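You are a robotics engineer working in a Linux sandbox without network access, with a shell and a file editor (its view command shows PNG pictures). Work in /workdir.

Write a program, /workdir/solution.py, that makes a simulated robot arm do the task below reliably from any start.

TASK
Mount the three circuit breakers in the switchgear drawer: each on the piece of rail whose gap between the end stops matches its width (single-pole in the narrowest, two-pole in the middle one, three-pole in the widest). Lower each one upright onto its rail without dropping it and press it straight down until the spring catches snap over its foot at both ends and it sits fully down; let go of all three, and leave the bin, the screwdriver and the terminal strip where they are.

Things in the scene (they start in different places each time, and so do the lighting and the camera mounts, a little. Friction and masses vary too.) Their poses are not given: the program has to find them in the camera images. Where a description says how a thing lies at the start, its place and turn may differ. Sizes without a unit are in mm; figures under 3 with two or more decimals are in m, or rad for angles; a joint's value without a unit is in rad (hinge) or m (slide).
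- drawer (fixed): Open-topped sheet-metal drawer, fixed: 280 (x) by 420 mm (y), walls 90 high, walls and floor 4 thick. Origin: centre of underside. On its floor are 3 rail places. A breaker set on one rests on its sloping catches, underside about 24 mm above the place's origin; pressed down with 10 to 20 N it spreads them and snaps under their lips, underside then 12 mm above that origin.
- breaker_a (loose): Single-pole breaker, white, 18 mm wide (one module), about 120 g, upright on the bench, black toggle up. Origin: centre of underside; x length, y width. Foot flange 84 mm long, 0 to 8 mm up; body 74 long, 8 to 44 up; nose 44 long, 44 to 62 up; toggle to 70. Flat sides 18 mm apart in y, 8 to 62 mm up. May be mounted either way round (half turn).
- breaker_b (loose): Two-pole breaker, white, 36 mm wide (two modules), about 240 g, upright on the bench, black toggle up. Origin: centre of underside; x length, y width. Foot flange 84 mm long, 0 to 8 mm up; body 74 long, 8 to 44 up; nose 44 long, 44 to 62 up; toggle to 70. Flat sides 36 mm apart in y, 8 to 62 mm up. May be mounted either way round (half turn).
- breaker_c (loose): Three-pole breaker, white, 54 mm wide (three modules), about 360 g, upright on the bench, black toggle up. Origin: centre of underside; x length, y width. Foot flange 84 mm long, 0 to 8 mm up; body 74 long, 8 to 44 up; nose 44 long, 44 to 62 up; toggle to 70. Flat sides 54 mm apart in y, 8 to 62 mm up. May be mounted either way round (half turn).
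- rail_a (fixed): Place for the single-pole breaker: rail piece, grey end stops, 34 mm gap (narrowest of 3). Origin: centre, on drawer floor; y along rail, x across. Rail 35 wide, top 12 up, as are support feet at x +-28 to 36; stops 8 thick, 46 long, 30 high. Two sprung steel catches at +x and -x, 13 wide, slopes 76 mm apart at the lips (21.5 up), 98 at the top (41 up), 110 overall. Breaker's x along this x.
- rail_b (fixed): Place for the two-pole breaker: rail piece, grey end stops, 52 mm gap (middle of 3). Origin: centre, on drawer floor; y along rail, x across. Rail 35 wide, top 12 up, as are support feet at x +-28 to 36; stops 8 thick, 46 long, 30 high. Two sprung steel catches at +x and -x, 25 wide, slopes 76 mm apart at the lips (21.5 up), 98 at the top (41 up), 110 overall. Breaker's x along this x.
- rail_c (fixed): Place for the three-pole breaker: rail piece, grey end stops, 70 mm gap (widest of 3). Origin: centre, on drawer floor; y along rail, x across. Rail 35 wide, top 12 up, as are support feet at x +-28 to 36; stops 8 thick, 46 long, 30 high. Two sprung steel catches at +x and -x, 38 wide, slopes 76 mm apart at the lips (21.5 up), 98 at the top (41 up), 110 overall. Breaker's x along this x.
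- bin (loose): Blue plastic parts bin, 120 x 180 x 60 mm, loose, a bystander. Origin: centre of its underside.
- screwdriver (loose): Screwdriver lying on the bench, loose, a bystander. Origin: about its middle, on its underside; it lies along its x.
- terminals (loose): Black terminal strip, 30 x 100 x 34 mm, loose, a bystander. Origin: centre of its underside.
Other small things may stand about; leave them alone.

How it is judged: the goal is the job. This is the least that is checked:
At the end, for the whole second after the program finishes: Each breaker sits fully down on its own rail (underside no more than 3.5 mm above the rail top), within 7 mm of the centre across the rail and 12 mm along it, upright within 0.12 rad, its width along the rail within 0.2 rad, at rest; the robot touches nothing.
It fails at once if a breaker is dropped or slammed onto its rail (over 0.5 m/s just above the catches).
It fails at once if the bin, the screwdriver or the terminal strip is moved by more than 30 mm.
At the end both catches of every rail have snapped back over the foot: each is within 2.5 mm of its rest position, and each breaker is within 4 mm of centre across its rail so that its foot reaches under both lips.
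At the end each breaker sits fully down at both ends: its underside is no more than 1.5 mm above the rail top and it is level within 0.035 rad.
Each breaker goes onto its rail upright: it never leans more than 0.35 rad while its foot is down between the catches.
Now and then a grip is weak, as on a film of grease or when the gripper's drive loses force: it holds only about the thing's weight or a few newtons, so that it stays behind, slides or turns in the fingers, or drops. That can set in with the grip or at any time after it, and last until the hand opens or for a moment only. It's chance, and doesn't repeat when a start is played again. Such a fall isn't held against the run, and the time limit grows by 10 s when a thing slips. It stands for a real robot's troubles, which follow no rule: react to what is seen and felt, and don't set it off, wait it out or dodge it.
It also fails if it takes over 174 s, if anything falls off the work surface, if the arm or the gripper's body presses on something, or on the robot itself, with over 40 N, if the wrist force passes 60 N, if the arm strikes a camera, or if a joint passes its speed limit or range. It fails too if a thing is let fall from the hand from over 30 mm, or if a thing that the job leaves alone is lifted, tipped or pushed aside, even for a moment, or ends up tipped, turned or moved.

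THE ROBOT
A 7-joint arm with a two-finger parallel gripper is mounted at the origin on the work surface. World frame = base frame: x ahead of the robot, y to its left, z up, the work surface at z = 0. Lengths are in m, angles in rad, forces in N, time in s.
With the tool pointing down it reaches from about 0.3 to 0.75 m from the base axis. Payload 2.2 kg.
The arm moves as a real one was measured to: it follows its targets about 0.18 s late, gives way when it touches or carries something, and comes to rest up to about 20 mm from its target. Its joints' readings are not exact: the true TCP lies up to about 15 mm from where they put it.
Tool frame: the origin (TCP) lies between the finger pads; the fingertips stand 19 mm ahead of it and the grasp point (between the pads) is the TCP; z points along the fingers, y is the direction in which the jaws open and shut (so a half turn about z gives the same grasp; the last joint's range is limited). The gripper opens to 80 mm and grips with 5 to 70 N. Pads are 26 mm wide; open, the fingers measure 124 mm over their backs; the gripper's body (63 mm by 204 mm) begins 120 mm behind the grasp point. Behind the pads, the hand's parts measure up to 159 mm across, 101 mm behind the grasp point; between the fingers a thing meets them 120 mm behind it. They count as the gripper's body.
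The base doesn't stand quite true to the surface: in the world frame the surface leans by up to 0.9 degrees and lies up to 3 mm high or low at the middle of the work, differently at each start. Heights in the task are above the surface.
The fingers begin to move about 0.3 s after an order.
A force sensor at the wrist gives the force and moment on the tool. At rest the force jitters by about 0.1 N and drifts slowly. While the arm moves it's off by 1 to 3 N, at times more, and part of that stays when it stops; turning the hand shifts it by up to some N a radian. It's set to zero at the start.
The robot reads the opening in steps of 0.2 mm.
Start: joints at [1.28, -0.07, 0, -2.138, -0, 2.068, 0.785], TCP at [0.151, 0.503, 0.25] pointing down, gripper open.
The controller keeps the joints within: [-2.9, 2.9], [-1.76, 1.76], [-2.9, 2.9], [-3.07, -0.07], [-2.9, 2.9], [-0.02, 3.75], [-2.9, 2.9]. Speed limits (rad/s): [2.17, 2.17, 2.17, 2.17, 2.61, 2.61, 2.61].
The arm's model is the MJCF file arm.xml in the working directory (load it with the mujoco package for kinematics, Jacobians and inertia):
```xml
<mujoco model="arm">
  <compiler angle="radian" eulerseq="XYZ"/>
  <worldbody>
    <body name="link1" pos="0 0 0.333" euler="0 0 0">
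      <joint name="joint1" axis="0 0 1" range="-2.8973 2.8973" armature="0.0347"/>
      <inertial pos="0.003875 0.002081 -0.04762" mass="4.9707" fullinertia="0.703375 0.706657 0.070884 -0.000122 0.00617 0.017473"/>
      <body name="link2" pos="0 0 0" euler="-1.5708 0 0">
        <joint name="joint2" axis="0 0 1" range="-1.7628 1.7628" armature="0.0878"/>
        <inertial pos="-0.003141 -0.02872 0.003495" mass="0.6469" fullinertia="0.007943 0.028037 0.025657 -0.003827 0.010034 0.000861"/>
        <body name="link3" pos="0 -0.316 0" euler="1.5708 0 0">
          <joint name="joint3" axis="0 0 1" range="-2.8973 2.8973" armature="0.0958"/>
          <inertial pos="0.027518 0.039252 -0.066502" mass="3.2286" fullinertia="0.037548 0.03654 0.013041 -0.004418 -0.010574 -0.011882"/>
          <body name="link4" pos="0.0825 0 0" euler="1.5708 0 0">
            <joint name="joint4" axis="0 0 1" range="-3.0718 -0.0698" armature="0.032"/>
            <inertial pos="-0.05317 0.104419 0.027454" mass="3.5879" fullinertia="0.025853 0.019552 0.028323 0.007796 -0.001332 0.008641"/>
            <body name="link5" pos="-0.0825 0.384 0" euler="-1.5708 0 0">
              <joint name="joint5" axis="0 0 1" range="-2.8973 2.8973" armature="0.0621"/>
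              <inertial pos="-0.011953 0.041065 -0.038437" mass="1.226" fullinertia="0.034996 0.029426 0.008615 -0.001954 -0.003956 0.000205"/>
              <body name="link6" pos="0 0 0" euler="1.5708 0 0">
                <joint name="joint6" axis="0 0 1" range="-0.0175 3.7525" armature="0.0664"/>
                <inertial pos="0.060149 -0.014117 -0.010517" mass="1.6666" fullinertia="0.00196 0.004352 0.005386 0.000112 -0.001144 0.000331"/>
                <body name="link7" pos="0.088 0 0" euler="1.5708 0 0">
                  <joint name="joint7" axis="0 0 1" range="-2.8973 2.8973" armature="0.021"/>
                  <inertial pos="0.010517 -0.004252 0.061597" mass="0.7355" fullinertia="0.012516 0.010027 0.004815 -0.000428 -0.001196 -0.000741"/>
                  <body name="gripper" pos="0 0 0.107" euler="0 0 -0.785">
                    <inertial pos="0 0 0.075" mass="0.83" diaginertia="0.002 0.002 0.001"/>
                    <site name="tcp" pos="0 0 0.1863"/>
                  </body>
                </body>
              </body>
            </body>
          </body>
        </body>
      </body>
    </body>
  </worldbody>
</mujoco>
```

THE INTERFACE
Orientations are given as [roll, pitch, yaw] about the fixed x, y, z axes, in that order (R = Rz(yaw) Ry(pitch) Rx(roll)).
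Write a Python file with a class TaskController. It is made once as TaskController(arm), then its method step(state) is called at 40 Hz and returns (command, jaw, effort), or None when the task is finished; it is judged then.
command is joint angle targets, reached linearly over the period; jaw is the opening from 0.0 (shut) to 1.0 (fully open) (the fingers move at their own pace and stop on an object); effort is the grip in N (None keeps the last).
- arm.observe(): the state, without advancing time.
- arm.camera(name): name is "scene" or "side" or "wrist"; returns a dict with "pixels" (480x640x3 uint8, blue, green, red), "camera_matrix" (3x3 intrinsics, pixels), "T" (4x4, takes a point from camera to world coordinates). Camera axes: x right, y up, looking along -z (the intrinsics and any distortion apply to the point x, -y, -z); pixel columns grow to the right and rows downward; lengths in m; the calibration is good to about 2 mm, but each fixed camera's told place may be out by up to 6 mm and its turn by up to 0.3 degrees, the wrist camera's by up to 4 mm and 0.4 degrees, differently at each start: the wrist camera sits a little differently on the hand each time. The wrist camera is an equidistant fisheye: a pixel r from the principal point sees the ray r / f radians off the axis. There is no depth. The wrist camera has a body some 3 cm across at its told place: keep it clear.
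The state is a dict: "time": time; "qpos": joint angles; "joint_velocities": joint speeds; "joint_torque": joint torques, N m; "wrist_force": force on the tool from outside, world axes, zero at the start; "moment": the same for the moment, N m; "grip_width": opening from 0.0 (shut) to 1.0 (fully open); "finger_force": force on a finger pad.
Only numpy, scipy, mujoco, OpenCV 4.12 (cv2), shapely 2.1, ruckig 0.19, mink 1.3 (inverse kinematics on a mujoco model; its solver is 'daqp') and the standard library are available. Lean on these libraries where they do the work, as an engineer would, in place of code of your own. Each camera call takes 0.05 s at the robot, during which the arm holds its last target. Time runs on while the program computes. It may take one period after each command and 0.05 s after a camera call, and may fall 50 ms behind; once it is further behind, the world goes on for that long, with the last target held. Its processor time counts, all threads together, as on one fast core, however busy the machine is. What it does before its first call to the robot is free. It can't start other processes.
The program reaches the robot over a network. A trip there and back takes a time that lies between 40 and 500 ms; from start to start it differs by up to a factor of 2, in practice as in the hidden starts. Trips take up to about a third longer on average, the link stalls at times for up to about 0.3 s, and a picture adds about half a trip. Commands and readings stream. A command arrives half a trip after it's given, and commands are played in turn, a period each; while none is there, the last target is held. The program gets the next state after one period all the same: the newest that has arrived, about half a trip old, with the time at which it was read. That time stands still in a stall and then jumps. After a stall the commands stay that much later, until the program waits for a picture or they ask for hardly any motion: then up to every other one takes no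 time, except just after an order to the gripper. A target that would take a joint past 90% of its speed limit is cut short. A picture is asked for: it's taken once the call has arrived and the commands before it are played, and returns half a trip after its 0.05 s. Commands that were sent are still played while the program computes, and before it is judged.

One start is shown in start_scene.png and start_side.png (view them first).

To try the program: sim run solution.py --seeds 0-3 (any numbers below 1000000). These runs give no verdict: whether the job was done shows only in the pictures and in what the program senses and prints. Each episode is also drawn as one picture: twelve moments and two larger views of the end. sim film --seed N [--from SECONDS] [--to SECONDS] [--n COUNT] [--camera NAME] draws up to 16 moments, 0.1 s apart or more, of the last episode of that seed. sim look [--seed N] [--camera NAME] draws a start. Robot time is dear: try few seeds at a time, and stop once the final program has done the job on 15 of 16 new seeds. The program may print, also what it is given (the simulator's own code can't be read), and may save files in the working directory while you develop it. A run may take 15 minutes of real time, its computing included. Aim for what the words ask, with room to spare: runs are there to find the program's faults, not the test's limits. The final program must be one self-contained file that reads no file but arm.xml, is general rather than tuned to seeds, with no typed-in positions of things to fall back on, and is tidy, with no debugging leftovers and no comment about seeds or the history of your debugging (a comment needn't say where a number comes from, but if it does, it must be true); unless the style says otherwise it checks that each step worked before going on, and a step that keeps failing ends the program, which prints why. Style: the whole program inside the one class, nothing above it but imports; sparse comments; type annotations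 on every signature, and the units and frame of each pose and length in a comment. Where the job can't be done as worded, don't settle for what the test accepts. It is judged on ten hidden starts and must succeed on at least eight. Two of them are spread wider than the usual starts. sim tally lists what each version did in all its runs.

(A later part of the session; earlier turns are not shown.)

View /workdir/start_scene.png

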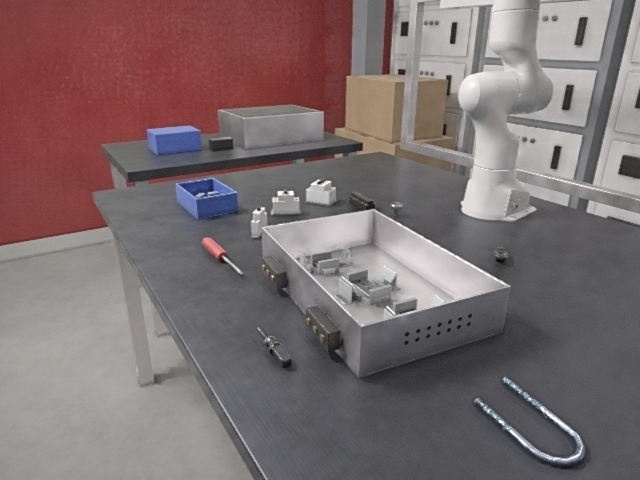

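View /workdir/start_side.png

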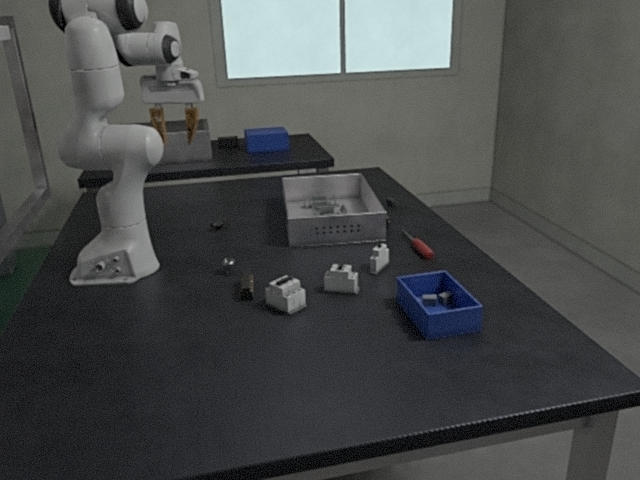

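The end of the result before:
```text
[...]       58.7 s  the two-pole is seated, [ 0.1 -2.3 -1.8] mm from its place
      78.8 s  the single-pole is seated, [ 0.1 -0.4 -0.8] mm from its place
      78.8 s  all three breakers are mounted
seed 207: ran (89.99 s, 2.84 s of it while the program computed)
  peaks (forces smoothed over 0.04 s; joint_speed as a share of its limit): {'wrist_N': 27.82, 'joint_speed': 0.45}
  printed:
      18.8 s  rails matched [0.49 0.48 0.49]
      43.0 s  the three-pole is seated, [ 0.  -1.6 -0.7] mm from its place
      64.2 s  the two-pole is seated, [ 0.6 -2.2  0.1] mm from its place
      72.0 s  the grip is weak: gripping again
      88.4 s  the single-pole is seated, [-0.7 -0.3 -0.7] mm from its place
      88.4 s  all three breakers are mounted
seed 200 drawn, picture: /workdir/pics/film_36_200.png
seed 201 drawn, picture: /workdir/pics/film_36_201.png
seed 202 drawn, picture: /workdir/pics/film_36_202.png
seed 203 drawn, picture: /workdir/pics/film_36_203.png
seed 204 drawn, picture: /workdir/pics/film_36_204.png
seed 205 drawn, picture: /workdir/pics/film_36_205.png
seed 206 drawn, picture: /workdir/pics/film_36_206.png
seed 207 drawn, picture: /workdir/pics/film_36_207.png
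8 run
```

```bash
cd /workdir && sim run solution.py --seeds 208-215; sim tally | tail -3
python - <<'EOF'
import cv2,glob,numpy as np
for name,r in (('e1',range(200,208)),('e2',range(208,216))):
    ims=[]
    for s in r:
        im=cv2.imread(sorted(glob.glob(f'pics/film_*_{s}.png'))[-1])[675:]
        im=np.hstack([im[60:380,60:560],im[100:420,700:1150]])
        cv2.putText(im,str(s),(5,25),0,.8,(0,255,255),2); ims.append(im)
    cv2.imwrite(f'dev/{name}.png',np.vstack([np.hstack(ims[i:i+2]) for i in range(0,8,2)]))
EOF
```

View /workdir/pics/film_36_200.png

```text
seed 208: ran (84.25 s, 3.22 s of it while the program computed)
  peaks (forces smoothed over 0.04 s; joint_speed as a share of its limit): {'wrist_N': 25.89, 'joint_speed': 0.43}
  printed:
      17.1 s  rails matched [0.44 0.53 0.48]
      40.1 s  the single-pole is seated, [ 0.8 -0.2  1.4] mm from its place
      61.3 s  the two-pole is seated, [ 0.2 -2.7  0.1] mm from its place
      82.7 s  the three-pole is seated, [-0.6 -1.3 -1.4] mm from its place
      82.7 s  all three breakers are mounted
seed 209: ran (87.48 s, 3.0 s of it while the program computed)
  peaks (forces smoothed over 0.04 s; joint_speed as a share of its limit): {'wrist_N': 26.49, 'joint_speed': 0.5}
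  printed:
      18.3 s  rails matched [0.43 0.48 0.56]
      42.5 s  the three-pole is seated, [ 0.5 -2.  -0.1] mm from its place
      64.3 s  the single-pole is seated, [-0.1  1.7 -0.5] mm from its place
      85.9 s  the two-pole is seated, [-0.2 -2.5 -1.4] mm from its place
      85.9 s  all three breakers are mounted
seed 210: ran (84.12 s, 2.91 s of it while the program computed)
  peaks (forces smoothed over 0.04 s; joint_speed as a share of its limit): {'wrist_N': 25.93, 'joint_speed': 0.49}
  printed:
      17.3 s  rails matched [0.53 0.54 0.53]
      39.8 s  the three-pole is seated, [ 0.1 -2.2 -1. ] mm from its place
      60.7 s  the single-pole is seated, [ 1.4 -2.4  0.7] mm from its place
      82.6 s  the two-pole is seated, [ 0.7 -1.9 -0.1] mm from its place
      82.6 s  all three breakers are mounted
seed 211: ran (84.07 s, 2.81 s of it while the program computed)
  peaks (forces smoothed over 0.04 s; joint_speed as a share of its limit): {'wrist_N': 25.94, 'joint_speed': 0.45}
  printed:
      18.0 s  rails matched [0.46 0.47 0.49]
      40.8 s  the three-pole is seated, [-0.2 -1.9 -0.7] mm from its place
      61.3 s  the single-pole is seated, [-1.1 -0.9 -2.9] mm from its place
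      82.5 s  the two-pole is seated, [ 0.9 -2.3  1.3] mm from its place
      82.5 s  all three breakers are mounted
seed 212: ran (85.58 s, 3.45 s of it while the program computed)
  peaks (forces smoothed over 0.04 s; joint_speed as a share of its limit): {'wrist_N': 26.16, 'joint_speed': 0.36}
  printed:
      18.6 s  rails matched [0.44 0.47 0.44]
      41.7 s  the single-pole is seated, [ 0.8 -1.1  2.6] mm from its place
      62.9 s  the two-pole is seated, [ 0.5 -1.6  2.2] mm from its place
      83.9 s  the three-pole is seated, [-0.6 -2.2  0.7] mm from its place
      83.9 s  all three breakers are mounted
seed 213: ran (86.53 s, 3.1 s of it while the program computed)
  peaks (forces smoothed over 0.04 s; joint_speed as a share of its limit): {'wrist_N': 26.79, 'joint_speed': 0.49}
  printed:
      18.3 s  rails matched [0.52 0.53 0.56]
      41.3 s  the two-pole is seated, [-0.6 -2.2 -1.9] mm from its place
      62.7 s  the single-pole is seated, [ 0.9 -0.1  0.9] mm from its place
      84.9 s  the three-pole is seated, [ 0.  -1.8 -0.6] mm from its place
      84.9 s  all three breakers are mounted
seed 214: ran (85.07 s, 3.08 s of it while the program computed)
  peaks (forces smoothed over 0.04 s; joint_speed as a share of its limit): {'wrist_N': 26.18, 'joint_speed': 0.45}
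  printed:
      17.7 s  rails matched [0.46 0.45 0.46]
      40.9 s  the two-pole is seated, [ 1.5 -1.8  2.8] mm from its place
      62.0 s  the three-pole is seated, [ 0.6 -2.4  1. ] mm from its place
      83.5 s  the single-pole is seated, [-0.4 -2.3 -0.2] mm from its place
      83.5 s  all three breakers are mounted
seed 215: ran (89.01 s, 3.41 s of it while the program computed)
  peaks (forces smoothed over 0.04 s; joint_speed as a share of its limit): {'wrist_N': 25.5, 'joint_speed': 0.41}
  printed:
      17.0 s  rails matched [0.5  0.53 0.56]
      38.8 s  the single-pole is seated, [ 0.4 -2.4  1.5] mm from its place
      58.1 s  the two-pole is seated, [ 0.6 -1.5  1.1] mm from its place
      66.8 s  the grip on the three-pole is not holding
      87.5 s  the three-pole is seated, [-0.7 -1.5 -0.4] mm from its place
      87.5 s  all three breakers are mounted
seed 208 drawn, picture: /workdir/pics/film_44_208.png
seed 209 drawn, picture: /workdir/pics/film_44_209.png
seed 210 drawn, picture: /workdir/pics/film_44_210.png
seed 211 drawn, picture: /workdir/pics/film_44_211.png
seed 212 drawn, picture: /workdir/pics/film_44_212.png
seed 213 drawn, picture: /workdir/pics/film_44_213.png
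seed 214 drawn, picture: /workdir/pics/film_44_214.png
seed 215 drawn, picture: /workdir/pics/film_44_215.png
8 run
version 9, dev/logged.py: 8 runs, on seeds 20-27; peak wrist force 27 N, highest fall 0 mm, largest shift of a thing to be left alone 0 mm
version 10, dev/logged.py: 1 runs, on seeds 30; peak wrist force 29 N, highest fall 0 mm, largest shift of a thing to be left alone 0 mm
version 11, solution.py as it stands: 16 runs, on seeds 200-215; peak wrist force 28 N, highest fall 0 mm, largest shift of a thing to be left alone 0 mm
```

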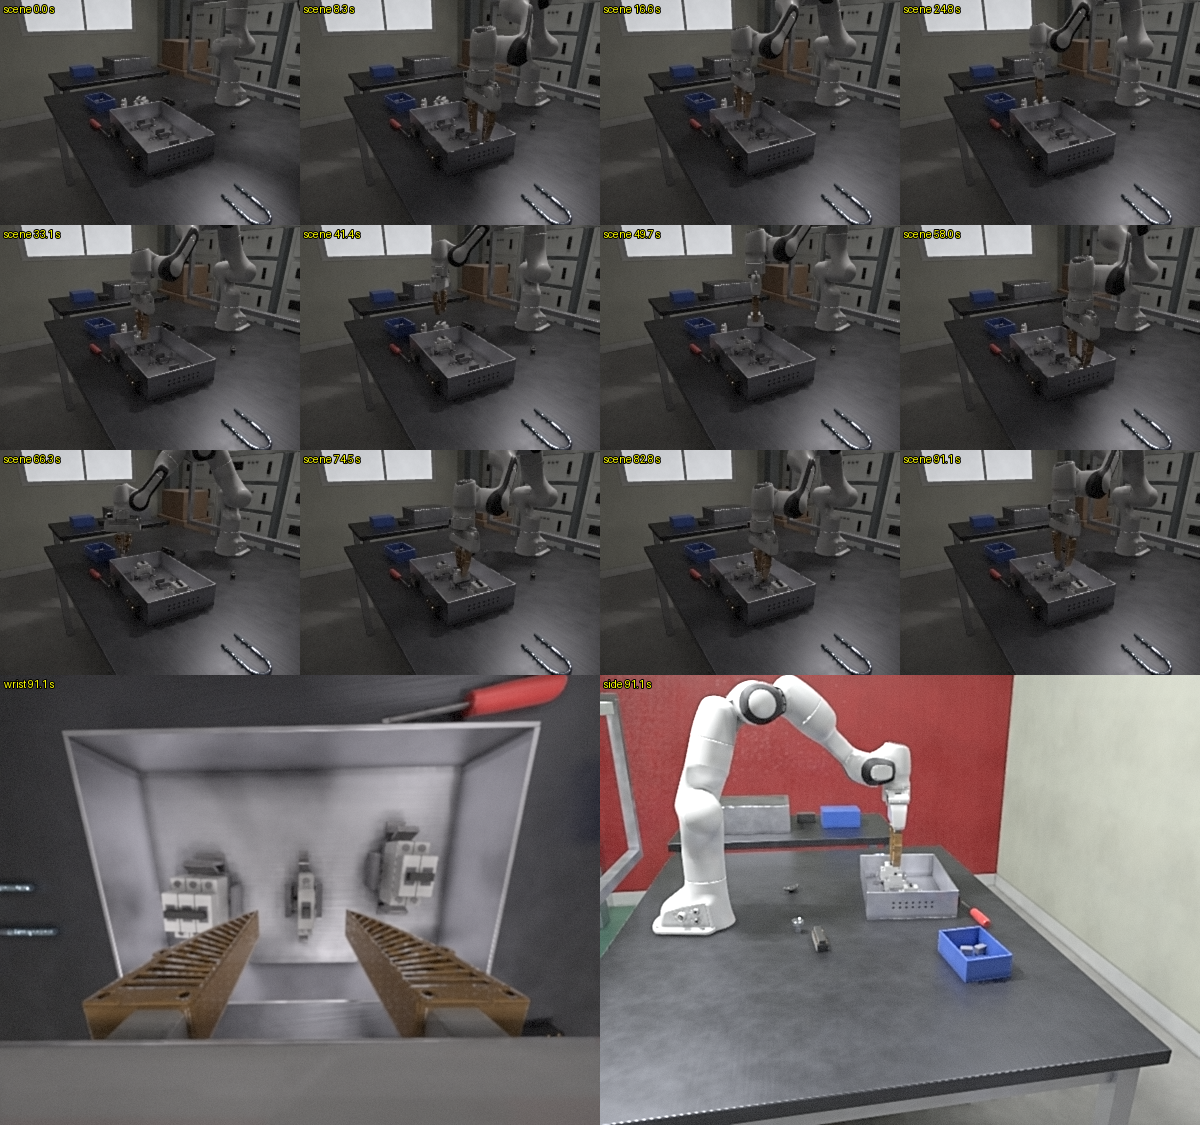

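```bash
cd /workdir && sim film --seed 200 --from 71 --to 90 --n 16 --camera wrist
```

View /workdir/dev/e1.png

View /workdir/dev/e2.png

```text
picture: /workdir/pics/part_2_200.png
```

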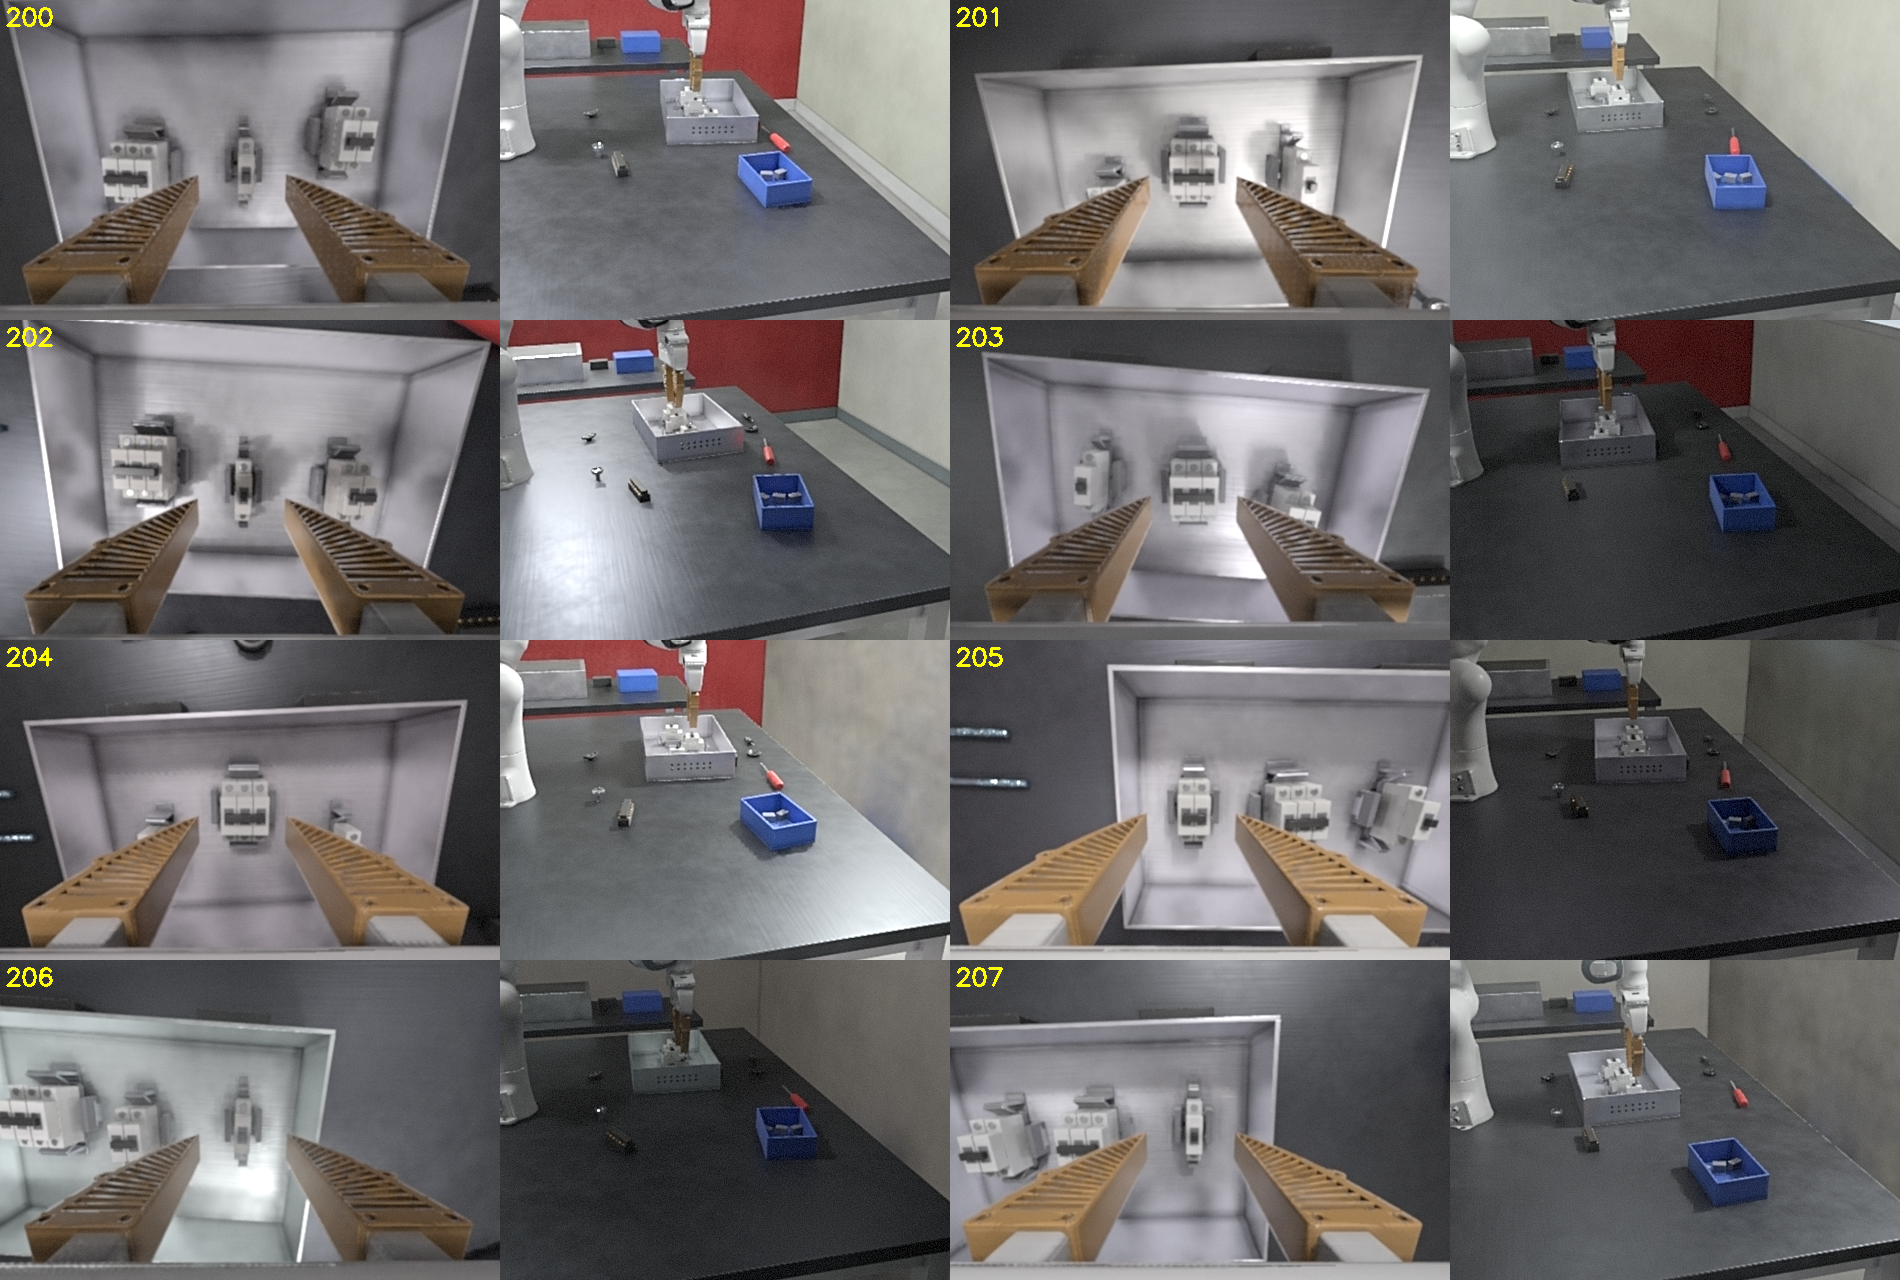

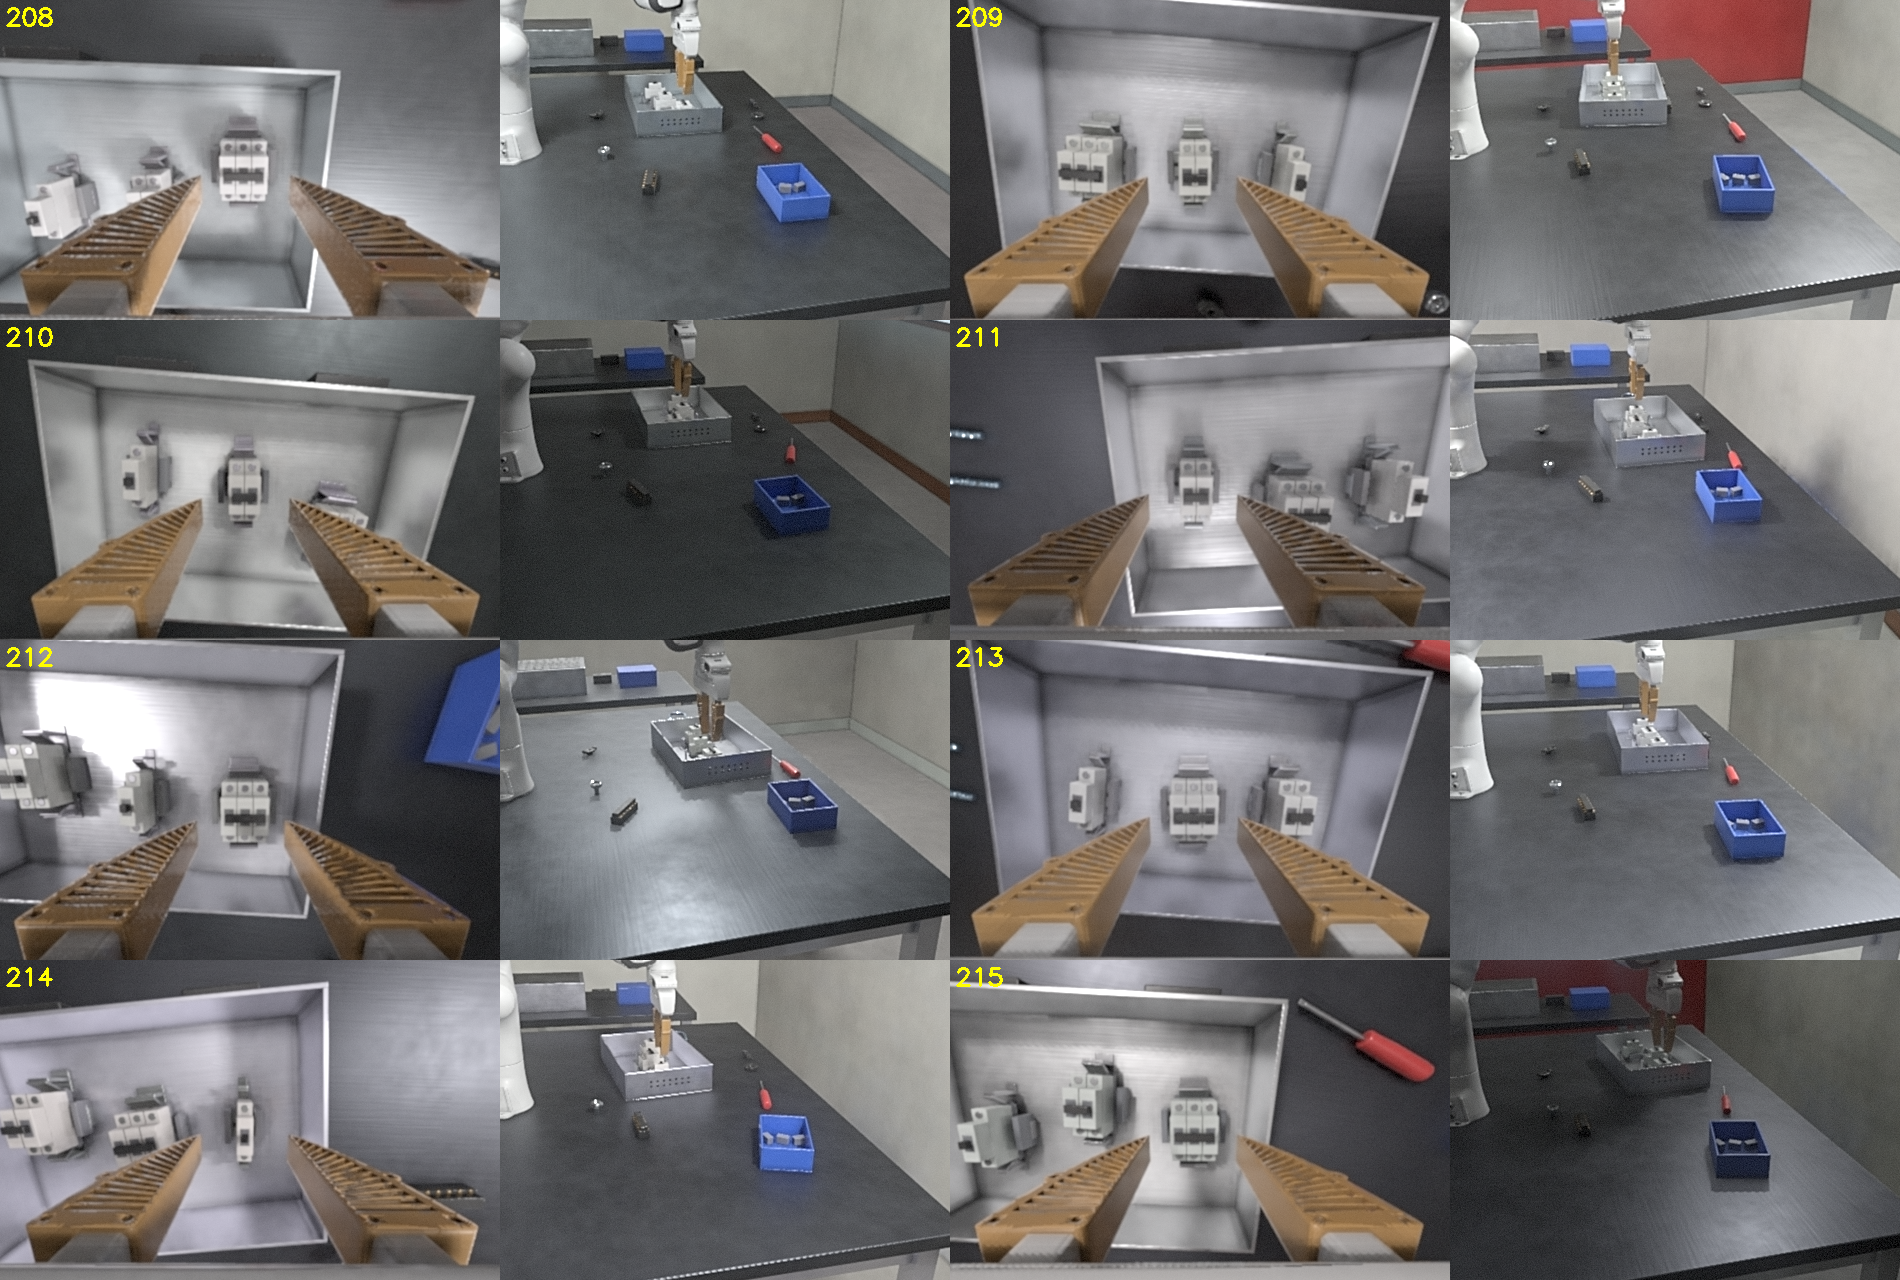

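View /workdir/pics/part_2_200.png

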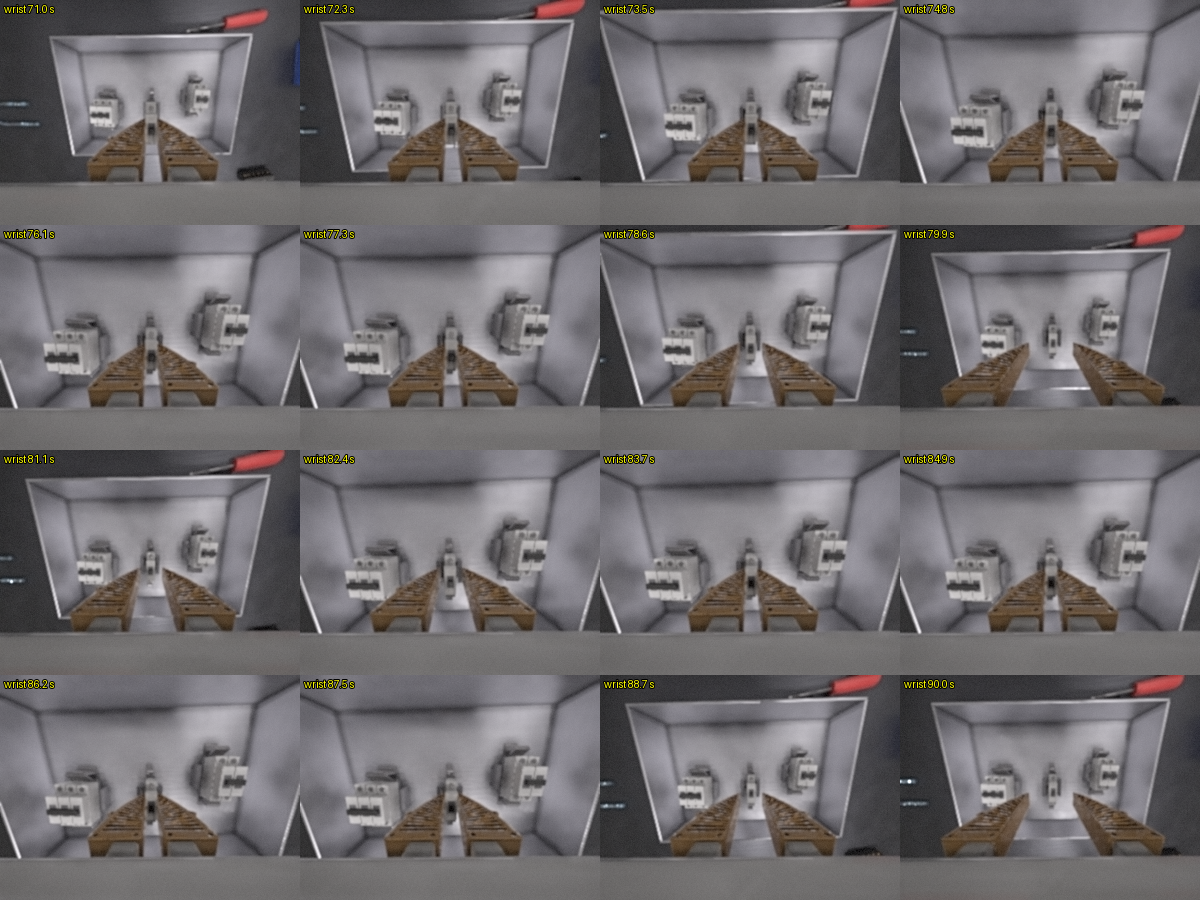

